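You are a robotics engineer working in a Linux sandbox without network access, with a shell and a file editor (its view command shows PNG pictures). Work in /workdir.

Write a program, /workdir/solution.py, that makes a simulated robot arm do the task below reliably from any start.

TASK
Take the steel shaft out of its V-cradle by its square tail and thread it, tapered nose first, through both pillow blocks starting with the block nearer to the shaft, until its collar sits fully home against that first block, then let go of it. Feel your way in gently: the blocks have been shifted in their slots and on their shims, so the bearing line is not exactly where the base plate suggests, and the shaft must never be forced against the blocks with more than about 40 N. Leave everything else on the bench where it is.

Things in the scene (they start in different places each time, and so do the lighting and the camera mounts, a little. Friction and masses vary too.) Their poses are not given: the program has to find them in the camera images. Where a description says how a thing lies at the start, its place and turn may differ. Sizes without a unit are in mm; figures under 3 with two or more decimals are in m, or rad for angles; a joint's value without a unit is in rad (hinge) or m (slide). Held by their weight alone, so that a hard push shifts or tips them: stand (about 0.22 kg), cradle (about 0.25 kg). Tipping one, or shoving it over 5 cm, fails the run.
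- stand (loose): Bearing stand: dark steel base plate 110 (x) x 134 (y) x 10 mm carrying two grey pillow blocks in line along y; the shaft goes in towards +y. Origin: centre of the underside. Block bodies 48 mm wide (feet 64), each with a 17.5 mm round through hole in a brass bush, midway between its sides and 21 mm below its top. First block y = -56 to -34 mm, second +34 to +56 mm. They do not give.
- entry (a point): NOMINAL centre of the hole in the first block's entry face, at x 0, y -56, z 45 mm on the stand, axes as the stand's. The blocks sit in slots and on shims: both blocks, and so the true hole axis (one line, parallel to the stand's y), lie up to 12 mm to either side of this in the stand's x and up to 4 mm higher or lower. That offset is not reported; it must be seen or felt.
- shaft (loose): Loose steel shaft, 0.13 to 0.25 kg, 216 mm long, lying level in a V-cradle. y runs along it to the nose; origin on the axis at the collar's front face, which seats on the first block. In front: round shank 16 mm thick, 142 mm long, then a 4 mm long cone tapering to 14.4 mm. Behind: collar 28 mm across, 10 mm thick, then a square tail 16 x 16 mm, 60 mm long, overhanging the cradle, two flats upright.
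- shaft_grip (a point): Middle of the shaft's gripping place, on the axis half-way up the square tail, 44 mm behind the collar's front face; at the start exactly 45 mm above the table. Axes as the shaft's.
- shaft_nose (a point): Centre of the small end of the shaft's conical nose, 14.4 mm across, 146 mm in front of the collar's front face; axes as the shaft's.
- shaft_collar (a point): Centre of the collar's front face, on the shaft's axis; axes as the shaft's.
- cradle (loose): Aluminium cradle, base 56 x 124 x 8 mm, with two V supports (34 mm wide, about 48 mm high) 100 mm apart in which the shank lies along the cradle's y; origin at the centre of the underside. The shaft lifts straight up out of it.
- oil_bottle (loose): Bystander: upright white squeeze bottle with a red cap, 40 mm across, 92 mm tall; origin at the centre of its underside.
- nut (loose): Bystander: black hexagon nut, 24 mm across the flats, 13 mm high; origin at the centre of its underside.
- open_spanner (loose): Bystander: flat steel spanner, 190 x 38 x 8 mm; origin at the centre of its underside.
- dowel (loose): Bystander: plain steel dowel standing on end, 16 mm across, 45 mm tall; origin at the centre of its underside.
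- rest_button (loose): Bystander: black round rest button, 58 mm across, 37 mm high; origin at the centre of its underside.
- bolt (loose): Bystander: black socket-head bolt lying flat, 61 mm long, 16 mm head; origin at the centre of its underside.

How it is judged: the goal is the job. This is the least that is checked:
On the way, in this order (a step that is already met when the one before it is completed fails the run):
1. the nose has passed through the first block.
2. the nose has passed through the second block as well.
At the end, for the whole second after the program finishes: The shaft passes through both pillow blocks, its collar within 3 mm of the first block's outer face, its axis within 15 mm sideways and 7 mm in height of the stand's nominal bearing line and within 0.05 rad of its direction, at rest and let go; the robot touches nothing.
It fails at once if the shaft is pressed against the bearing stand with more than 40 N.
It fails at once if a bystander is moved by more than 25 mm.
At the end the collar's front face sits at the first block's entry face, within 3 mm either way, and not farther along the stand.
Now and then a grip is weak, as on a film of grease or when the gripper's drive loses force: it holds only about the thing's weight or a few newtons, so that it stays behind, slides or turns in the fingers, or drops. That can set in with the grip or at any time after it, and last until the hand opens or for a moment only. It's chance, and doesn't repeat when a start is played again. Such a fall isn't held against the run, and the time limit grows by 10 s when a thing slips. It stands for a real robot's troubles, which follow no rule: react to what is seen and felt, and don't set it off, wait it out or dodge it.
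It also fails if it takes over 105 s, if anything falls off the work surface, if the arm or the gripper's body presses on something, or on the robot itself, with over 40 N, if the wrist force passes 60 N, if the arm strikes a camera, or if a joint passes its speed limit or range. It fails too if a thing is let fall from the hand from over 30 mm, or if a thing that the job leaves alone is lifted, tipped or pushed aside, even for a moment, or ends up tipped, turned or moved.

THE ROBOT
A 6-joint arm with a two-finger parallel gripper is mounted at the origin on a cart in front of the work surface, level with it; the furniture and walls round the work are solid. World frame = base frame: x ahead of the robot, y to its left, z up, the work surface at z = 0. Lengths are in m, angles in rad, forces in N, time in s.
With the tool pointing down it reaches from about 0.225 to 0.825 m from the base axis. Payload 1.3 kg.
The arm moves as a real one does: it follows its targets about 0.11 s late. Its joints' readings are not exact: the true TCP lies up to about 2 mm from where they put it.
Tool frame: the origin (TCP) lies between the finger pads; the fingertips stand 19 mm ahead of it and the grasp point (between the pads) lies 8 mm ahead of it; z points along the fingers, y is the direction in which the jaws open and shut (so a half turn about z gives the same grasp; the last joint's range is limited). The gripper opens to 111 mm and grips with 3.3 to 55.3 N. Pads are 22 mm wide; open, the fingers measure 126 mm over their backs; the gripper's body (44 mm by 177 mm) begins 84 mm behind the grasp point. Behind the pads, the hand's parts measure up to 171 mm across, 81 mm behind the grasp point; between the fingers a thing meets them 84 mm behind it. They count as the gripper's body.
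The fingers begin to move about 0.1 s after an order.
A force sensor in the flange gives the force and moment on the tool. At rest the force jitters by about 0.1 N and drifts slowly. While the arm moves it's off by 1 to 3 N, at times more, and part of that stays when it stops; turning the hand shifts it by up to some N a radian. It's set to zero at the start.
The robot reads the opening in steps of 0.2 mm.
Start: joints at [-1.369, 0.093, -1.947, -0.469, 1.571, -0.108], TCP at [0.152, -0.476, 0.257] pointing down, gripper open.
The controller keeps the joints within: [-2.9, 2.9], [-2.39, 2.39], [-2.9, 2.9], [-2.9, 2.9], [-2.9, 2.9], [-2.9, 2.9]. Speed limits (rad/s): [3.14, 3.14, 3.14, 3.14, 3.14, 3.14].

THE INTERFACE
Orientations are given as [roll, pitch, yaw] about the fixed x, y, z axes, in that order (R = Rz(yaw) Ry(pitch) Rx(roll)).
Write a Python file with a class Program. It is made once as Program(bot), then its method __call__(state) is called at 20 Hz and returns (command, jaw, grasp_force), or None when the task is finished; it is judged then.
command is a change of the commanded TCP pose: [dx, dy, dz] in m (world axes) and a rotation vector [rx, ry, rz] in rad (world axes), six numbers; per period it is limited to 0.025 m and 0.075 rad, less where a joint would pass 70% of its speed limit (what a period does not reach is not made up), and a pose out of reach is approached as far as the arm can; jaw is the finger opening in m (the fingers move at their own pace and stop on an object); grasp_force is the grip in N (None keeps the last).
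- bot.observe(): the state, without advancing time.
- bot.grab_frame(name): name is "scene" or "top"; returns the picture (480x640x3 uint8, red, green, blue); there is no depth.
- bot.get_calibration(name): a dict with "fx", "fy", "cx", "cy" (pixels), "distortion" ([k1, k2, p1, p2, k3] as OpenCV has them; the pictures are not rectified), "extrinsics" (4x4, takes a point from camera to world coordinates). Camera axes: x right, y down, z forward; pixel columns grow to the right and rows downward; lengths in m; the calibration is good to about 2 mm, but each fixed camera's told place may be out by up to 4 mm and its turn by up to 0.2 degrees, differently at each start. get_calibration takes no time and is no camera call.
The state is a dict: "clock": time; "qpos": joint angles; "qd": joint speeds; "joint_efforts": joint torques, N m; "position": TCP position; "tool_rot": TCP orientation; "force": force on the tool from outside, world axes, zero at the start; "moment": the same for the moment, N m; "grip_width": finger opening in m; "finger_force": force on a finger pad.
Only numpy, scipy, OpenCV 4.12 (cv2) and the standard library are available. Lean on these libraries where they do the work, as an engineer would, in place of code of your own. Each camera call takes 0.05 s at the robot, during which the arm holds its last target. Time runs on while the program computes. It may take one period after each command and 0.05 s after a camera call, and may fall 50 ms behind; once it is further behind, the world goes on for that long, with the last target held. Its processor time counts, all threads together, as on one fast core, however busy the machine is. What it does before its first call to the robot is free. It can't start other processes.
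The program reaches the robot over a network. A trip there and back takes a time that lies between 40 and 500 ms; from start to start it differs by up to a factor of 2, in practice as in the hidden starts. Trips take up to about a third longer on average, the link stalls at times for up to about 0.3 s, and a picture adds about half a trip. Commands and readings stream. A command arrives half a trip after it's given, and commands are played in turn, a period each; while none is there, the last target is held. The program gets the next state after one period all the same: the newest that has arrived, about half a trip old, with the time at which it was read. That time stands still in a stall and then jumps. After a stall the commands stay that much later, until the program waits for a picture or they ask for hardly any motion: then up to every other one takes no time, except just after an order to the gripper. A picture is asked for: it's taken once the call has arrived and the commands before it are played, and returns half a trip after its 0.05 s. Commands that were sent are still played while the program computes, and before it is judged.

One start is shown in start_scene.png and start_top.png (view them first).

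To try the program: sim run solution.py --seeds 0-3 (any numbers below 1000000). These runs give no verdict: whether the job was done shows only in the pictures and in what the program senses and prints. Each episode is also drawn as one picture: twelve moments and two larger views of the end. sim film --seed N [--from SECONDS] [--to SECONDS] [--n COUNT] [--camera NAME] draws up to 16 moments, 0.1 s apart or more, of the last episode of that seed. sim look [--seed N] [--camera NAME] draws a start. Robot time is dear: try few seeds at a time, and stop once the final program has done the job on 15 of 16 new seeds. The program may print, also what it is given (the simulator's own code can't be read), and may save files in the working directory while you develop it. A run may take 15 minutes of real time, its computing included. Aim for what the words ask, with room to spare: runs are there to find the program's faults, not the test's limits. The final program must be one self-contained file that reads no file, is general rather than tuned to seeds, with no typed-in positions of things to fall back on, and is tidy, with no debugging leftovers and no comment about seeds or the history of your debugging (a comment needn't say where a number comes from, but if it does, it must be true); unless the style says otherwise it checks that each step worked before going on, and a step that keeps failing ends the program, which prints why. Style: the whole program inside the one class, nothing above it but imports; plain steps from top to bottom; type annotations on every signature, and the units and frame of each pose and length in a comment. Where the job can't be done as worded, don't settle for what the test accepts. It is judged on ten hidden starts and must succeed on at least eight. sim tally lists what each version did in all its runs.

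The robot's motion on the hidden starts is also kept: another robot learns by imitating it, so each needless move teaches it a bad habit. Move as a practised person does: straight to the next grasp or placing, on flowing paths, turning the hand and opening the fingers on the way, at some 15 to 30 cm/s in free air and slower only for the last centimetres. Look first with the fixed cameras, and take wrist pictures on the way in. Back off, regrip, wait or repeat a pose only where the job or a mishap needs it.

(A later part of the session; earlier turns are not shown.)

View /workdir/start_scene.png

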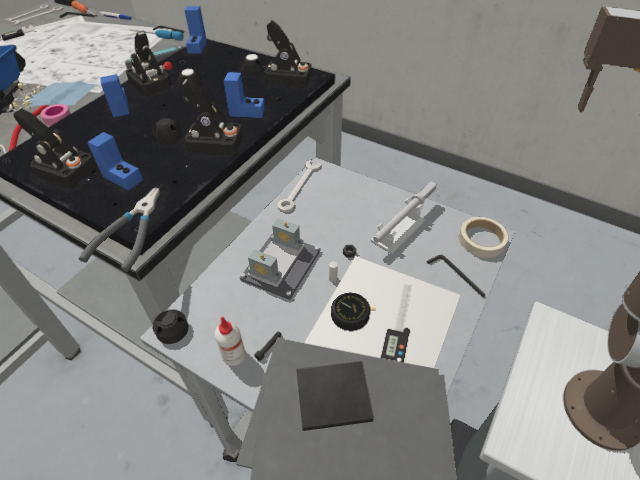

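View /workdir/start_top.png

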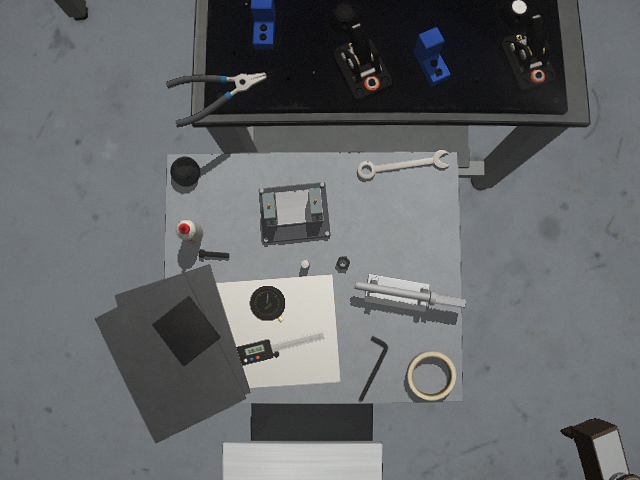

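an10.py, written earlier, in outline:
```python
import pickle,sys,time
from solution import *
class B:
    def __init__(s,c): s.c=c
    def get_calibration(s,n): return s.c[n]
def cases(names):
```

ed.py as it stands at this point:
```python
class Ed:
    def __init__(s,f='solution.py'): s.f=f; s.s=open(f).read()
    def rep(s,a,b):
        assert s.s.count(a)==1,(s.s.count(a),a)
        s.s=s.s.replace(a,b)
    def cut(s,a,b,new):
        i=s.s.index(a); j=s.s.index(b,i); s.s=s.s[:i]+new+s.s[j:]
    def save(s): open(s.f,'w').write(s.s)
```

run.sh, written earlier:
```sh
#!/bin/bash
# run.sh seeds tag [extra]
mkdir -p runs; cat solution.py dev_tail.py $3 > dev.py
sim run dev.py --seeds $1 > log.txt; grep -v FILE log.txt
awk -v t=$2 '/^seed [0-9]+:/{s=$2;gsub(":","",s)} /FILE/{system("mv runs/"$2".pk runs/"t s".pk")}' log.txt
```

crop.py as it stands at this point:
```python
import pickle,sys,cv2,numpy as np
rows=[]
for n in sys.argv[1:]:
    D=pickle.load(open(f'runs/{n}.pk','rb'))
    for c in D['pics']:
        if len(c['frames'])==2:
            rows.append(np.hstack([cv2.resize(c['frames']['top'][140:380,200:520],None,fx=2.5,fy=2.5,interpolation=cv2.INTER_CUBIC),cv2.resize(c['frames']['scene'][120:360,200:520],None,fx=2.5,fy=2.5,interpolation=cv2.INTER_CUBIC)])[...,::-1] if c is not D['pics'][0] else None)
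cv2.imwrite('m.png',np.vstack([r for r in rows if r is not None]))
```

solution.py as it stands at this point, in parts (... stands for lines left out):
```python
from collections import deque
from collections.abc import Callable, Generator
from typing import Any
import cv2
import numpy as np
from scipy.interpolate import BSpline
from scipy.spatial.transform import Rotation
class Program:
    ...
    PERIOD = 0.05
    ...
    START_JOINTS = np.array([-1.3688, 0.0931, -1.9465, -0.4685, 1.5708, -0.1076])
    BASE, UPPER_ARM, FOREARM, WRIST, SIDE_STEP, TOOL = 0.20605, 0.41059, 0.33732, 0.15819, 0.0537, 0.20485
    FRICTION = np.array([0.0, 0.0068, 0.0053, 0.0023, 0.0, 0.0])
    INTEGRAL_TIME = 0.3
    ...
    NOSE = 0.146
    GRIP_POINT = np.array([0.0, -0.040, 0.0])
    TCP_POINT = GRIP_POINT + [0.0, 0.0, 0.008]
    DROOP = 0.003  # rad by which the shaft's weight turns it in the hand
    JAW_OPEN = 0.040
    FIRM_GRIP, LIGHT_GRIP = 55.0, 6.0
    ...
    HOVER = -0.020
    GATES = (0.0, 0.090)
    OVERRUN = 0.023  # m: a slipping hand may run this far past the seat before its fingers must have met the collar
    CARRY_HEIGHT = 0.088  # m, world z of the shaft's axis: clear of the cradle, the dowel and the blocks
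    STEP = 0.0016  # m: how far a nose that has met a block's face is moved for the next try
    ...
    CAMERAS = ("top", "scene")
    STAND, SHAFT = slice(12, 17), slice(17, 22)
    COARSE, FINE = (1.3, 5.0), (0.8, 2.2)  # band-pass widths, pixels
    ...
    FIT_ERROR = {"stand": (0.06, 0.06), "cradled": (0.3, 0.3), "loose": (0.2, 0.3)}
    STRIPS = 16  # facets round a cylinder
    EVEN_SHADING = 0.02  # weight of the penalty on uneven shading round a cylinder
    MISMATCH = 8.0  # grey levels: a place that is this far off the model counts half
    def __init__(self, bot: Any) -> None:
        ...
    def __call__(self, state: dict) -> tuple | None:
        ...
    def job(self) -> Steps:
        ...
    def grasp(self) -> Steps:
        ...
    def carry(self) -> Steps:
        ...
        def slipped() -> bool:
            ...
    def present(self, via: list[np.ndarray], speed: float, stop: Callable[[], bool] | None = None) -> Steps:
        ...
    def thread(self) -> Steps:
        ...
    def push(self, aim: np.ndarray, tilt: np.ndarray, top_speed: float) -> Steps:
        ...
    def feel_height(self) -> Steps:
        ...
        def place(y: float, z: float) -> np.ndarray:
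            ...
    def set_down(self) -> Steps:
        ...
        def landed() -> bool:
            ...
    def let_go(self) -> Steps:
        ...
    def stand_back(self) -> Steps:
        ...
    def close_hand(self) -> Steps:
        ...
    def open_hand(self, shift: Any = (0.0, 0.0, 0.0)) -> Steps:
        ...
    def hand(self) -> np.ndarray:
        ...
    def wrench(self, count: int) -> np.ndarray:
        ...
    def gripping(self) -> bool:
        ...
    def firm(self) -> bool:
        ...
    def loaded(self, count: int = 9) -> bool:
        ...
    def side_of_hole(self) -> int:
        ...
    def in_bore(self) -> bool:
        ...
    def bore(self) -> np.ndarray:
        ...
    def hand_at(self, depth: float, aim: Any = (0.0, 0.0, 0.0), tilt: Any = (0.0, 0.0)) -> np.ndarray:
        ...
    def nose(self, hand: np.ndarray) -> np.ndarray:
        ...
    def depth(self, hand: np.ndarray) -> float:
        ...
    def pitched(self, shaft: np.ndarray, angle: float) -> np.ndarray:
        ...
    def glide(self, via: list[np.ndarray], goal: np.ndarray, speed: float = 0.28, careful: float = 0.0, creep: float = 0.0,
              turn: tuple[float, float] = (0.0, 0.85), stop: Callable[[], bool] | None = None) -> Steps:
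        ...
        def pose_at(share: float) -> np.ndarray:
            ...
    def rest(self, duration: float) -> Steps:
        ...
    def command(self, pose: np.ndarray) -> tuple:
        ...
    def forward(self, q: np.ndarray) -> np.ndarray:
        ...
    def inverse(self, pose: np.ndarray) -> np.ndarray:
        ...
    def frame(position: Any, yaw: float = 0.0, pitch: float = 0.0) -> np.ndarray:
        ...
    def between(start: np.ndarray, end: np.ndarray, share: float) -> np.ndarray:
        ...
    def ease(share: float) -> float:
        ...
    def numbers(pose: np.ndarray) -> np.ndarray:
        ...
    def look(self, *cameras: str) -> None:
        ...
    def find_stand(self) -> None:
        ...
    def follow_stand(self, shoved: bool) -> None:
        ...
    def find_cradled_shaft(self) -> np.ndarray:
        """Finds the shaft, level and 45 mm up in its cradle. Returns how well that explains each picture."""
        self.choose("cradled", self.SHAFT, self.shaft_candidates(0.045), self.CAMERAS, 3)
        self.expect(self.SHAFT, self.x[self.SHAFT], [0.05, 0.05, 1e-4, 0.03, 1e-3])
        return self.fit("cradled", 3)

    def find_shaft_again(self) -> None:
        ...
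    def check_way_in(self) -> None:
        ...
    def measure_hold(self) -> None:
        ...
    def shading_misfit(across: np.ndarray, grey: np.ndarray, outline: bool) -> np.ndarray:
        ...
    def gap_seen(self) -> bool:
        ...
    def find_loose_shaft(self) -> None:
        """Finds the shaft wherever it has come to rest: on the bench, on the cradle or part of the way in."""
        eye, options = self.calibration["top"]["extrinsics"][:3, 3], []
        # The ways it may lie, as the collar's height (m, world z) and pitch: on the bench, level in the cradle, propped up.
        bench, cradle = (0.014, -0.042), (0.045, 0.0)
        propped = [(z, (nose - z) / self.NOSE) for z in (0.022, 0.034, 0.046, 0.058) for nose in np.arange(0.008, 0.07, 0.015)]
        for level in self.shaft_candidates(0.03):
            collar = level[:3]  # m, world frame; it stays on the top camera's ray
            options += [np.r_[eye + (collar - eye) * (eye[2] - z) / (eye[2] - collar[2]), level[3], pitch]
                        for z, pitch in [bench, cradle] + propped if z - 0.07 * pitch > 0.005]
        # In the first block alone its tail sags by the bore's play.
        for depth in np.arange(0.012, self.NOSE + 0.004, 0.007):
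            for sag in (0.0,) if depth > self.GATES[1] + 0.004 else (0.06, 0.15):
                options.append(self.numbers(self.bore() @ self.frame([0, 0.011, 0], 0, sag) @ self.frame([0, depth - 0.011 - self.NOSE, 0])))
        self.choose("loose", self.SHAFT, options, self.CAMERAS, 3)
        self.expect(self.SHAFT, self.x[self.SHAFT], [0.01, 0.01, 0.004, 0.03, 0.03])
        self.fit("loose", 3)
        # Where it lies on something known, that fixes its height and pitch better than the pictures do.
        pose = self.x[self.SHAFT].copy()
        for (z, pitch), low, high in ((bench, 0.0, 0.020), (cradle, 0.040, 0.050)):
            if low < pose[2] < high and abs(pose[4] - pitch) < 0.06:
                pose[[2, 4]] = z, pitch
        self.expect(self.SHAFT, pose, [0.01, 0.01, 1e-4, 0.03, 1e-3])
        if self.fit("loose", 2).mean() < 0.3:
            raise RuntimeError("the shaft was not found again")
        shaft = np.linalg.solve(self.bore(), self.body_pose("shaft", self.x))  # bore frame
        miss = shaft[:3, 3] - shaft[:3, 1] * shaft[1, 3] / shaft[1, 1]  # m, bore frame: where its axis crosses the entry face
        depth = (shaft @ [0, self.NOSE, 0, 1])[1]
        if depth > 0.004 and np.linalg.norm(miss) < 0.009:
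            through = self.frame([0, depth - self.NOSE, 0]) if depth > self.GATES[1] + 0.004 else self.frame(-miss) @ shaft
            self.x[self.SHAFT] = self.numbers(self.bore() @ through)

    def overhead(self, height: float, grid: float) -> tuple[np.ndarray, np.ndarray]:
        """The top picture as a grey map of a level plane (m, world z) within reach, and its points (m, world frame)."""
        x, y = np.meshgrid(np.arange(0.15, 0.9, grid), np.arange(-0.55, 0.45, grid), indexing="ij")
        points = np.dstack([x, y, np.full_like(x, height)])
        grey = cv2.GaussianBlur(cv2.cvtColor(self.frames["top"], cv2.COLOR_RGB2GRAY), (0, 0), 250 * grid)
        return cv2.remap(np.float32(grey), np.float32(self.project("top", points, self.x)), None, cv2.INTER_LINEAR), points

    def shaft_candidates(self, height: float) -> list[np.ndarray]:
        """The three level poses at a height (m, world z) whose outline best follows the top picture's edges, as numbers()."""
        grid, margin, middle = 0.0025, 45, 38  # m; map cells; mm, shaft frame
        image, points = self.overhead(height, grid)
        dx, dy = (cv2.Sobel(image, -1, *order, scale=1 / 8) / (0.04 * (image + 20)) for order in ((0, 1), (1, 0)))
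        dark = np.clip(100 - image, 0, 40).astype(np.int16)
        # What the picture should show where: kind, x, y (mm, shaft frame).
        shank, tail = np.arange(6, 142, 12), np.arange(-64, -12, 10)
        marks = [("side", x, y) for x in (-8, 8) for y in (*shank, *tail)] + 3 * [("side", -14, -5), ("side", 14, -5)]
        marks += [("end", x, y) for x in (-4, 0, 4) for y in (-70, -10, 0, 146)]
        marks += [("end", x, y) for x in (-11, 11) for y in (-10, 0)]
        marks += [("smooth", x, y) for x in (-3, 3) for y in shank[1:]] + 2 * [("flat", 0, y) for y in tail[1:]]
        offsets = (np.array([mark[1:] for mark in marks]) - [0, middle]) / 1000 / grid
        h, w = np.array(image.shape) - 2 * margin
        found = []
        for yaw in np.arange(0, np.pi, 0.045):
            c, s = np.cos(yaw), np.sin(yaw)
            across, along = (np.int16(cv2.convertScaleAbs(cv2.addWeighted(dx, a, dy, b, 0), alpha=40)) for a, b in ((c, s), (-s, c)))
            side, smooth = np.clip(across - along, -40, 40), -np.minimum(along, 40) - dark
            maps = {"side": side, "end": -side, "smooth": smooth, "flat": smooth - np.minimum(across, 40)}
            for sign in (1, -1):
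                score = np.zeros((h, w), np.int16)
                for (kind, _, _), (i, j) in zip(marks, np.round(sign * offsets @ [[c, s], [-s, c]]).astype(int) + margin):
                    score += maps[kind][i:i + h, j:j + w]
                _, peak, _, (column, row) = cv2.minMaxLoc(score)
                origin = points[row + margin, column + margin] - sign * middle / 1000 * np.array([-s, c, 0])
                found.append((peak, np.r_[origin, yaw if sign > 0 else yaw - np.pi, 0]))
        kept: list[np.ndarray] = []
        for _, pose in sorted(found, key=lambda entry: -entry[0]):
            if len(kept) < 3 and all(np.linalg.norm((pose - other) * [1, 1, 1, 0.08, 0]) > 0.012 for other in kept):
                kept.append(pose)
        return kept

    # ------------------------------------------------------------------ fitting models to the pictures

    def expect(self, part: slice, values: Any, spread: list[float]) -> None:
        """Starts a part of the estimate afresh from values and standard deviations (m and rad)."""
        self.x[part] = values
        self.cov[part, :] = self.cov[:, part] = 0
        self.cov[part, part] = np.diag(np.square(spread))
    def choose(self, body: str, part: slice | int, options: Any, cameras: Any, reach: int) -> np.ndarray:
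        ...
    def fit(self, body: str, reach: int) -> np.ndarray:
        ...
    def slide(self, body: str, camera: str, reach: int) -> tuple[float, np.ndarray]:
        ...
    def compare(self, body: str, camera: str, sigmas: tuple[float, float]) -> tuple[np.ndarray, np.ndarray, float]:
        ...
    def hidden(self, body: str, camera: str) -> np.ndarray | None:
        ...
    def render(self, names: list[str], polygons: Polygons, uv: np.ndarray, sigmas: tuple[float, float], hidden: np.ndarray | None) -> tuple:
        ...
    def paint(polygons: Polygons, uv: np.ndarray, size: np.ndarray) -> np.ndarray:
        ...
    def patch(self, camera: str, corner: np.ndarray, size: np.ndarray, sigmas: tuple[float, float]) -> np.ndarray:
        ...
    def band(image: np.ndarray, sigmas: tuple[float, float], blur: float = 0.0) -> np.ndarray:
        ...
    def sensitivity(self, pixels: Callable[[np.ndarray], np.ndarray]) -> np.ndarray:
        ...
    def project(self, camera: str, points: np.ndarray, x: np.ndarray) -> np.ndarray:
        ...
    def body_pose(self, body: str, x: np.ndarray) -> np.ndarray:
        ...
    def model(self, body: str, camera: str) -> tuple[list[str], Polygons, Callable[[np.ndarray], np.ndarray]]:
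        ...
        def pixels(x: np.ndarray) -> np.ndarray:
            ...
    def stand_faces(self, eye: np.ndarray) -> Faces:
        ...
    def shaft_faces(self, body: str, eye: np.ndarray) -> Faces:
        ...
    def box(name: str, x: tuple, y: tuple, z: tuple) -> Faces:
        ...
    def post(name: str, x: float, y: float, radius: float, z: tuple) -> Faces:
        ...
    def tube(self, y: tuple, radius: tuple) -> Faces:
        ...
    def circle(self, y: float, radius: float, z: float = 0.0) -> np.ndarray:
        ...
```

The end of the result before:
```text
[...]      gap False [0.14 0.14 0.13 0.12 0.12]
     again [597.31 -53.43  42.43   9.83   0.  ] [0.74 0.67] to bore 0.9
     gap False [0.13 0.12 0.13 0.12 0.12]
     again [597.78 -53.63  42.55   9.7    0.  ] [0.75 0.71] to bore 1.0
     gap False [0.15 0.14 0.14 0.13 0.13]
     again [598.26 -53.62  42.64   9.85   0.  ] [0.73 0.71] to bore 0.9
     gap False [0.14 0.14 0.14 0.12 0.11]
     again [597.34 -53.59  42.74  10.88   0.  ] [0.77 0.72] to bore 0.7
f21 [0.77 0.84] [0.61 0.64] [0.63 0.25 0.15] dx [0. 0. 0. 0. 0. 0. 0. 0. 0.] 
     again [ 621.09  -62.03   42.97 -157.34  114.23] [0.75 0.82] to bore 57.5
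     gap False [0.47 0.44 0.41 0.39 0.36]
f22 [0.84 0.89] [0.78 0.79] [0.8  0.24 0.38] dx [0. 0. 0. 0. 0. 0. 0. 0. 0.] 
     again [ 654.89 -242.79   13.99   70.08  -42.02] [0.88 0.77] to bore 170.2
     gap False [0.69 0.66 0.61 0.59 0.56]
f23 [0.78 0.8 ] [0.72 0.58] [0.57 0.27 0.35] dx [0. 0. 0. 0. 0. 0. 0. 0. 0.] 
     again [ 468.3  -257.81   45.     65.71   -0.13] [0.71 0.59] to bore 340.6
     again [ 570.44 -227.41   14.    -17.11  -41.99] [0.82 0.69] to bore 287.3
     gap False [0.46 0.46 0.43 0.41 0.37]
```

```bash
cd /workdir && export OMP_NUM_THREADS=1 OPENBLAS_NUM_THREADS=1 && cat > an30.py <<'E'
from an10 import *
D=pickle.load(open('runs/d16.pk','rb')); R=[]
for s in range(100,180):
    p=Program(B(D['cal'])); p.frames={'top':cv2.imread(f'looks/t{s}.png')[...,::-1].copy()}
    c=p.shaft_candidates(.045); sc=p.choose('cradled',p.SHAFT,c,['top'],3); k=sc.argmax(); R.append([s,k,sc[k],np.sort(sc)[-2],*c[k][[0,1,3]]])
R=np.array(R); print(R.min(0),R.max(0)); print(R[np.argsort(R[:,2]-R[:,3])[:8]]); print(R[R[:,1]>0])
E
python3 an30.py
```

```bash
cd /workdir && t(){ echo "$2" > plan.txt; ./run.sh $1 g dev_fault.py | grep -v -e drawn -e '1 run'; }
t 23 '("True",10,9999,0)'
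t 24 '("s.tag==\"present\" and np.linalg.norm((s.target-s.picked_at)[:2,3])>.03",10,9999,0)'
t 25 '("s.tag==\"push\" and s.depth(s.target)>.0",3.3,9999,0)'
t 26 '("s.tag==\"present\" and s.depth(s.target)>-.06 and abs(s.nose(s.target)[0])<.03",8,2,0)'
```

```text
[100.     0.     0.34   0.14   0.35  -0.39  -3.14] [179.     2.     0.87   0.62   0.79   0.09   0.45]
[[169.     0.     0.63   0.62   0.41  -0.24  -0.04]
 [146.     2.     0.34   0.31   0.46   0.09  -3.05]
 [132.     0.     0.64   0.6    0.46  -0.21   0.18]
 [177.     1.     0.61   0.56   0.79  -0.39  -3.14]
 [164.     0.     0.38   0.33   0.36  -0.27  -0.35]
 [117.     0.     0.47   0.41   0.47  -0.24  -0.13]
 [134.     0.     0.64   0.56   0.43  -0.3    0.09]
 [158.     0.     0.66   0.58   0.4   -0.21   0.  ]]
[[106.     1.     0.51   0.3    0.41  -0.21  -0.35]
 [123.     2.     0.37   0.14   0.58  -0.29  -1.61]
 [146.     2.     0.34   0.31   0.46   0.09  -3.05]
 [177.     1.     0.61   0.56   0.79  -0.39  -3.14]]
```

```text
seed 23: ran (25.44 s, 1.03 s of it while the program computed)
  peaks (forces smoothed over 0.04 s; joint_speed as a share of its limit): {'wrist_N': 5.99, 'joint_speed': 0.36}
  printed:
    PLAN ('True', 10, 9999, 0)
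    4.1 WEAK
    5.0 grasp -> False
    5.3 set_down -> None
    The grip is weak: gripping again.
    6.5 grasp -> True
       held [1.41]
    10.3 present -> True
    10.3 carry -> True
    21.2 push -> 145.78
    21.2 thread -> True
    23.3 let_go -> None
       gap False [0.55 0.53 0.49 0.46 0.43 0.4  0.37 0.36]
seed 24: ran (64.91 s, 4.76 s of it while the program computed)
  peaks (forces smoothed over 0.04 s; joint_speed as a share of its limit): {'wrist_N': 4.79, 'joint_speed': 0.29}
  printed:
    PLAN ('s.tag=="present" and np.linalg.norm((s.target-s.picked_at)[:2,3])>.03', 10, 9999, 0)
    5.2 grasp -> True
    6.1 WEAK
    6.4 present -> False
    6.4 carry -> False
    9.1 set_down -> None
    The shaft is not home yet: finding it again.
    12.7 stand_back -> None
       again [ 555.61 -226.17   44.99  275.75   -0.09] [0.76 0.36]
    18.9 grasp -> False
    The shaft is not home yet: finding it again.
    22.5 stand_back -> None
       again [ 555.6  -226.19   44.99  275.32   -0.08] [0.78 0.37]
    28.7 grasp -> False
    The shaft is not home yet: finding it again.
    32.4 stand_back -> None
       again [ 555.58 -225.91   44.99  274.9    -0.08] [0.8  0.39]
    38.7 grasp -> False
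    The shaft is not home yet: finding it again.
    42.3 stand_back -> None
       again [ 555.58 -226.22   44.99  274.23   -0.1 ] [0.81 0.39]
    48.4 grasp -> False
    The shaft is not home yet: finding it again.
    52.0 stand_back -> None
       again [ 555.45 -225.71   44.99  274.27   -0.11] [0.82 0.39]
    58.5 grasp -> False
    The shaft is not home yet: finding it again.
    62.1 stand_back -> None
       again [ 555.49 -226.15   44.99  273.47   -0.12] [0.82 0.39]
    Stopped: the shaft could not be brought home in six grasps
seed 25: ran (27.46 s, 1.19 s of it while the program computed)
  peaks (forces smoothed over 0.04 s; joint_speed as a share of its limit): {'wrist_N': 4.28, 'joint_speed': 0.46}
  printed:
    PLAN ('s.tag=="push" and s.depth(s.target)>.0', 3.3, 9999, 0)
    9.3 grasp -> False
    The shaft is not home yet: finding it again.
    17.2 stand_back -> None
       again [ 407.86 -279.99   45.   -492.42   -0.01] [0.68 0.74]
    21.6 grasp -> True
    Stopped: the pose needed is out of the arm's reach
seed 26: ran (56.55 s, 1.85 s of it while the program computed)
  peaks (forces smoothed over 0.04 s; joint_speed as a share of its limit): {'wrist_N': 6.81, 'joint_speed': 0.39}
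  printed:
    PLAN ('s.tag=="present" and s.depth(s.target)>-.06 and abs(s.nose(s.target)[0])<.03', 8, 2, 0)
    4.3 grasp -> True
    5.9 WEAK
    6.2 present -> False
    6.2 carry -> False
    8.1 set_down -> None
    The shaft is not home yet: finding it again.
    12.0 stand_back -> None
       again [ 681.69 -140.     13.99   79.22  -42.11] [0.9  0.81]
    17.6 grasp -> True
       held [-0.4]
    20.2 present -> True
    20.2 carry -> True
    23.5 push -> 0.12
    The nose was stopped at a depth of 0.1 mm.
       side 1
    28.3 push -> -0.12
    The nose was stopped at a depth of -0.1 mm.
       side -1
    33.3 push -> 0.11
    The nose was stopped at a depth of 0.1 mm.
       side -1
       held [0.3]
    42.0 present -> True
    42.0 feel_height -> True
    52.5 push -> 145.32
    52.5 thread -> True
    54.5 let_go -> None
       gap False [0.69 0.69 0.61 0.49 0.45 0.44 0.43 0.4 ]
```

```bash
cd /workdir && export OMP_NUM_THREADS=1 OPENBLAS_NUM_THREADS=1 && cat > an31.py <<'E'
from an10 import *
D=pickle.load(open('runs/d16.pk','rb')); ims=[]
def draw(p,c,name):
    im=p.frames['top'][...,::-1].copy()
    for k,q in enumerate(c):
        T=p.frame(q[:3],q[3]); uv=p.project('top',np.array([(T@[0,y,0,1])[:3] for y in(-.07,.146)]),p.x).astype(int)
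        cv2.line(im,tuple(uv[0]),tuple(uv[1]),(0,0,255)); cv2.putText(im,str(k),tuple(uv[0]),0,.5,(0,255,255))
    im=cv2.resize(im[100:420,140:560],None,fx=1.5,fy=1.5,interpolation=cv2.INTER_CUBIC); cv2.putText(im,name,(5,20),0,.7,(0,255,0)); ims.append(im)
for s in (123,146,177,164,169):
    p=Program(B(D['cal'])); p.frames={'top':cv2.imread(f'looks/t{s}.png')[...,::-1].copy()}; draw(p,p.shaft_candidates(.045),str(s))
D=pickle.load(open('runs/g25.pk','rb')); p=Program(B(D['cal'])); p.frames=D['pics'][0]['frames']
F=[]; S=[]
f=p.fit; p.fit=lambda *a:(F.append(f(*a)),F[-1])[1]; ch=p.choose; p.choose=lambda *a:(S.append(ch(*a)),S[-1])[1]
p.find_stand(); c=p.shaft_candidates(.045); print(np.array(c)); p.find_cradled_shaft(); print(F,S,p.x[12:]*1000); draw(p,c,'25')
cv2.imwrite('m.png',np.vstack([np.hstack(ims[:3]),np.hstack(ims[3:])]))
E
python3 an31.py
```

View /workdir/m.png

```text
[[ 0.71  0.11  0.04 -0.04  0.  ]
 [ 0.46  0.08  0.04 -3.05  0.  ]
 [ 0.71  0.1   0.04 -3.14  0.  ]]
[array([0.78, 0.82]), array([0.4 , 0.36])] [array([0.7 , 0.6 , 0.59, 0.61, 0.35]), array([0.39, 0.25, 0.46])] [  622.1     26.28   -53.79   -11.81    -2.72   711.36    93.79    45.   -3143.43    -0.01]
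```

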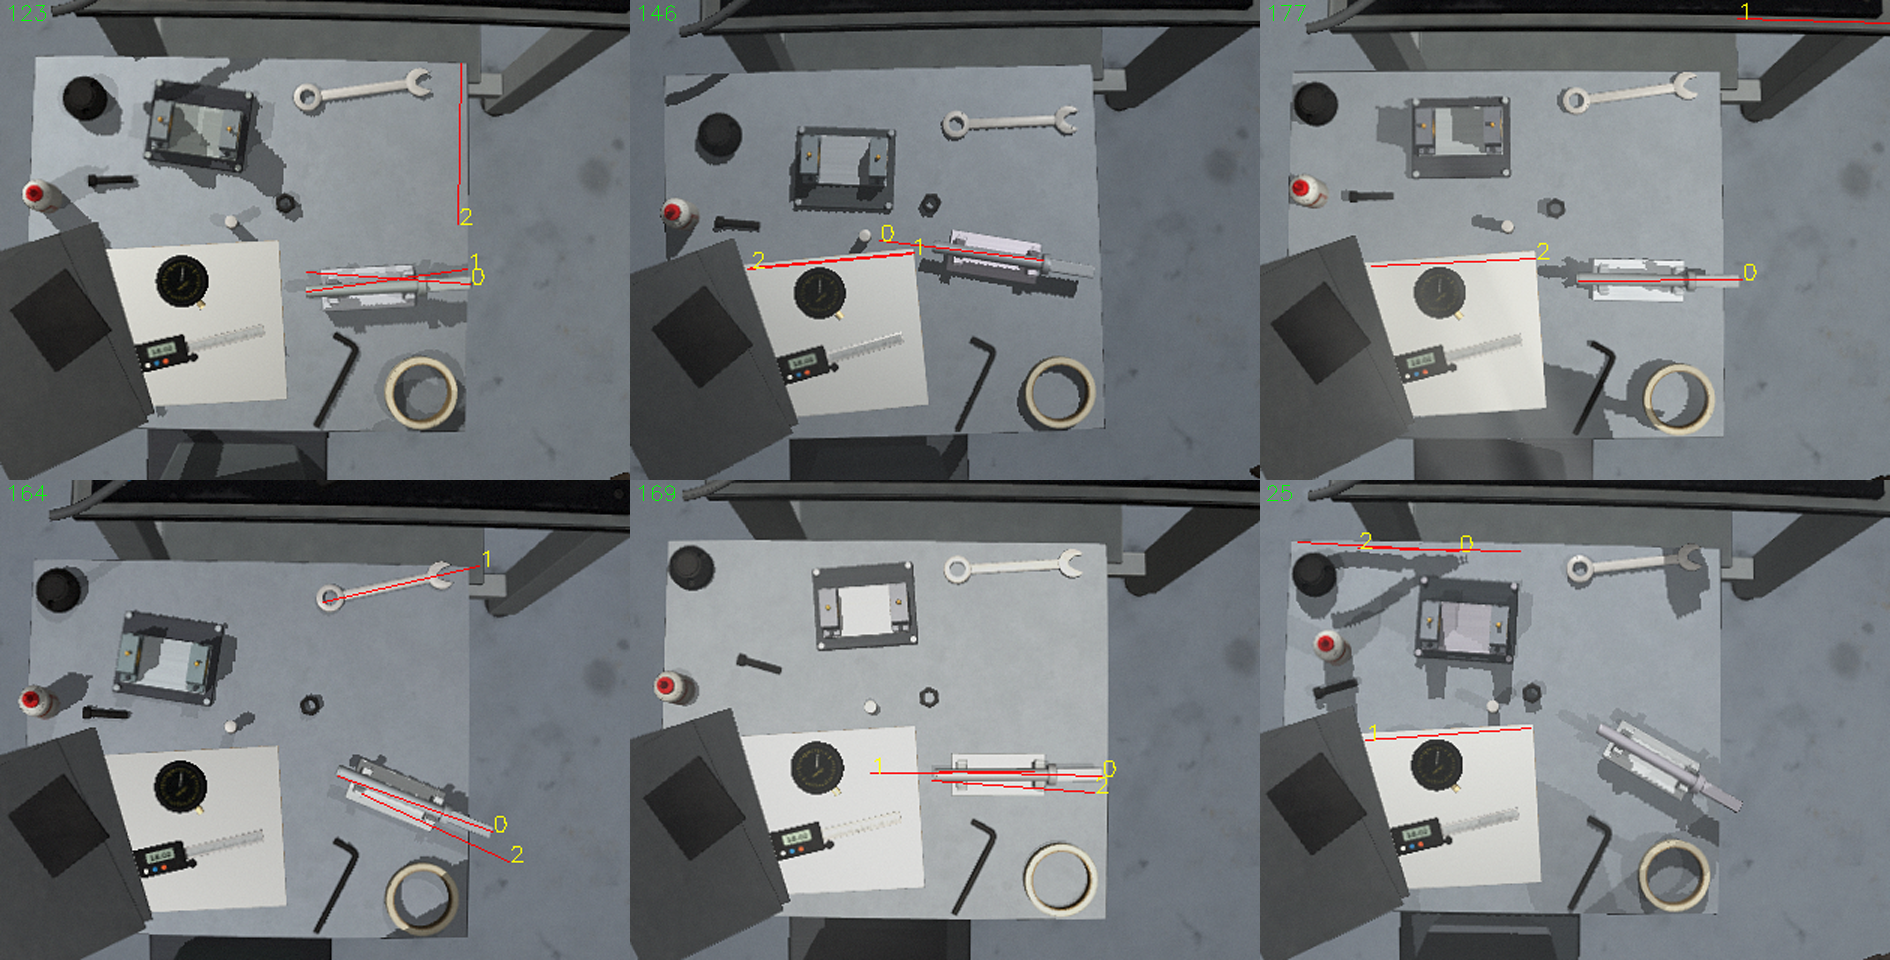

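```bash
cd /workdir && export OMP_NUM_THREADS=1 OPENBLAS_NUM_THREADS=1 && python3 - <<'E'
from ed import Ed
e=Ed()
e.cut('    def shaft_candidates','    # ------------------------------------------------------------------ fitting','''    def shaft_candidates(self, height: float, cradled: bool) -> list[np.ndarray]:
        """The four level poses at a height (m, world z) that best follow the top picture's edges, as numbers()."""
        grid, margin, middle = 0.0025, 45, 38  # m; map cells; mm, shaft frame
        # What the picture should show where: kind, x, y (mm, shaft frame).
        shank, tail = np.arange(6, 142, 12), np.arange(-64, -12, 10)
        shaft = [("side", x, y) for x in (-8, 8) for y in (*shank, *tail)] + 3 * [("side", -14, -5), ("side", 14, -5)]
        shaft += [("end", x, y) for x in (-4, 0, 4) for y in (-70, -10, 0, 146)]
        shaft += [("end", x, y) for x in (-11, 11) for y in (-10, 0)]
        shaft += [("smooth", x, y) for x in (-3, 3) for y in shank[1:]] + 2 * [("flat", 0, y) for y in tail[1:]]
        base = [("side", x, y) for x in (-28, 28) for y in range(5, 120, 8)]
        base += 2 * [("end", x, y) for x in (-24, -18, 18, 24) for y in (-1, 123)]
        h, w = np.array(self.overhead(height, grid)[0].shape) - 2 * margin
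        yaws = np.arange(0, np.pi, 0.045)
        scores = np.zeros((len(yaws), 2, h, w), np.int16)
        for level, marks in [(0.008, base)] * cradled + [(height, shaft)]:
            image, points = self.overhead(level, grid)
            dx, dy = (cv2.Sobel(image, -1, *order, scale=1 / 8) / (0.04 * (image + 20)) for order in ((0, 1), (1, 0)))
            dark = np.clip(100 - image, 0, 40).astype(np.int16)
            offsets = (np.array([mark[1:] for mark in marks]) - [0, middle]) / 1000 / grid
            for c, s, both_ways in zip(np.cos(yaws), np.sin(yaws), scores):
                across = np.int16(cv2.convertScaleAbs(cv2.addWeighted(dx, c, dy, s, 0), alpha=40))
                along = np.int16(cv2.convertScaleAbs(cv2.addWeighted(dx, -s, dy, c, 0), alpha=40))
                side, smooth = np.clip(across - along, -40, 40), -np.minimum(along, 40) - dark
                maps = {"side": side, "end": -side, "smooth": smooth, "flat": smooth - np.minimum(across, 40)}
                for sign, score in zip((1, -1), both_ways):
                    cells = np.round(sign * offsets @ [[c, s], [-s, c]]).astype(int) + margin
                    for (kind, _, _), (i, j) in zip(marks, cells):
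                        score += maps[kind][i:i + h, j:j + w]
        found = []
        for yaw, score in zip((yaws[:, None] - [0, np.pi]).flat, scores.reshape(-1, h, w)):
            _, peak, _, (column, row) = cv2.minMaxLoc(score)
            origin = points[row + margin, column + margin] - middle / 1000 * np.array([-np.sin(yaw), np.cos(yaw), 0])
            found.append((peak, np.r_[origin, yaw, 0]))
        kept: list[np.ndarray] = []
        self.peaks = []
        for _, pose in sorted(found, key=lambda entry: -entry[0]):
            if len(kept) < 4 and all(np.linalg.norm((pose - other) * [1, 1, 1, 0.08, 0]) > 0.012 for other in kept):
                kept.append(pose); self.peaks.append(_)
        return kept

''')
e.rep('self.shaft_candidates(0.045)','self.shaft_candidates(0.045, cradled=True)')
e.rep('self.shaft_candidates(0.03)','self.shaft_candidates(0.03, cradled=False)')
e.save()
E
cat > an30.py <<'E'
from an10 import *
D=pickle.load(open('runs/d16.pk','rb')); R=[]; ims=[]
S=[(s,D['cal'],{'top':cv2.imread(f'looks/t{s}.png')[...,::-1].copy()}) for s in range(100,180)]
for n in ['c%d'%i for i in range(16)]+['d16','d17','f18','f19','f20','f21','f22','f23','g24','g25','g26']:
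    E=pickle.load(open(f'runs/{n}.pk','rb')); S.append((int(n[1:]),E['cal'],E['pics'][0]['frames']))
for s,cal,fr in S:
    p=Program(B(cal)); p.frames=fr; t=time.process_time()
    c=p.shaft_candidates(.045,True); t=time.process_time()-t; sc=p.choose('cradled',p.SHAFT,c,list(fr),3); k=sc.argmax()
    far=[pk for q,pk in zip(c,p.peaks) if np.linalg.norm(q[:2]-c[0][:2])>.04 or abs(q[3]-c[0][3])>.5]
    R.append([s,k,sc[k],np.sort(sc)[-2],*c[k][[0,1,3]],p.peaks[0],p.peaks[1],max(far+[0]),t])
    T=p.frame(c[k][:3],c[k][3]); X,Y=np.meshgrid(np.arange(-.04,.04,.0015),np.arange(-.09,.165,.0015),indexing='ij')
    im=cv2.remap(fr['top'],np.float32(p.project('top',(np.dstack([X,Y,0*X,1+0*X])@T.T)[...,:3],p.x)),None,cv2.INTER_CUBIC)[...,::-1].copy()
    im[27,::6]=(0,0,255); im[::3,60]=(0,0,255); cv2.putText(im,str(s),(0,10),0,.35,(0,255,255)); ims.append(im)
R=np.array(R); print(R.min(0),R.max(0),sep='\n'); print(R[np.argsort(R[:,7])[:8]]); print('k>0'); print(R[R[:,1]>0]); print('far'); print(R[np.argsort(R[:,7]-R[:,9])[:5]])
ims+=[im*0]*3; cv2.imwrite('m.png',np.vstack([np.hstack(ims[i:i+10]) for i in range(0,110,10)]))
E
python3 an30.py
```

View /workdir/m.png

```text
[   0.      0.      0.47    0.27    0.35   -0.36   -0.58 2232.   1334.   1307.      0.37]
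[ 179.      3.      0.87    0.75    0.78   -0.11    3.1  3196.   2114.   2114.      1.14]
[[ 106.      0.      0.52    0.48    0.41   -0.21   -0.4  2232.   1389.   1389.      0.38]
 [ 170.      0.      0.63    0.39    0.49   -0.25   -0.08 2273.   1536.   1536.      0.54]
 [  25.      0.      0.71    0.61    0.41   -0.28   -0.49 2316.   1613.   1613.      1.04]
 [ 117.      3.      0.59    0.56    0.78   -0.36    3.1  2389.   1452.   1452.      0.79]
 [ 146.      2.      0.51    0.41    0.47   -0.11    2.97 2409.   1711.   1711.      0.74]
 [ 166.      0.      0.55    0.51    0.42   -0.29    0.09 2414.   1334.   1334.      0.71]
 [ 142.      0.      0.73    0.6     0.44   -0.2     0.22 2421.   1471.   1436.      0.72]
 [ 143.      0.      0.55    0.51    0.39   -0.28   -0.49 2449.   1601.   1601.      0.61]]
k>0
[[ 117.      3.      0.59    0.56    0.78   -0.36    3.1  2389.   1452.   1452.      0.79]
 [ 146.      2.      0.51    0.41    0.47   -0.11    2.97 2409.   1711.   1711.      0.74]]
far
[[  11.      0.      0.58    0.45    0.41   -0.31   -0.13 2747.   2114.   2114.      0.71]
 [  26.      0.      0.66    0.53    0.48   -0.21   -0.31 2709.   2024.   2024.      1.04]
 [ 146.      2.      0.51    0.41    0.47   -0.11    2.97 2409.   1711.   1711.      0.74]
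 [  25.      0.      0.71    0.61    0.41   -0.28   -0.49 2316.   1613.   1613.      1.04]
 [ 170.      0.      0.63    0.39    0.49   -0.25   -0.08 2273.   1536.   1536.      0.54]]
```

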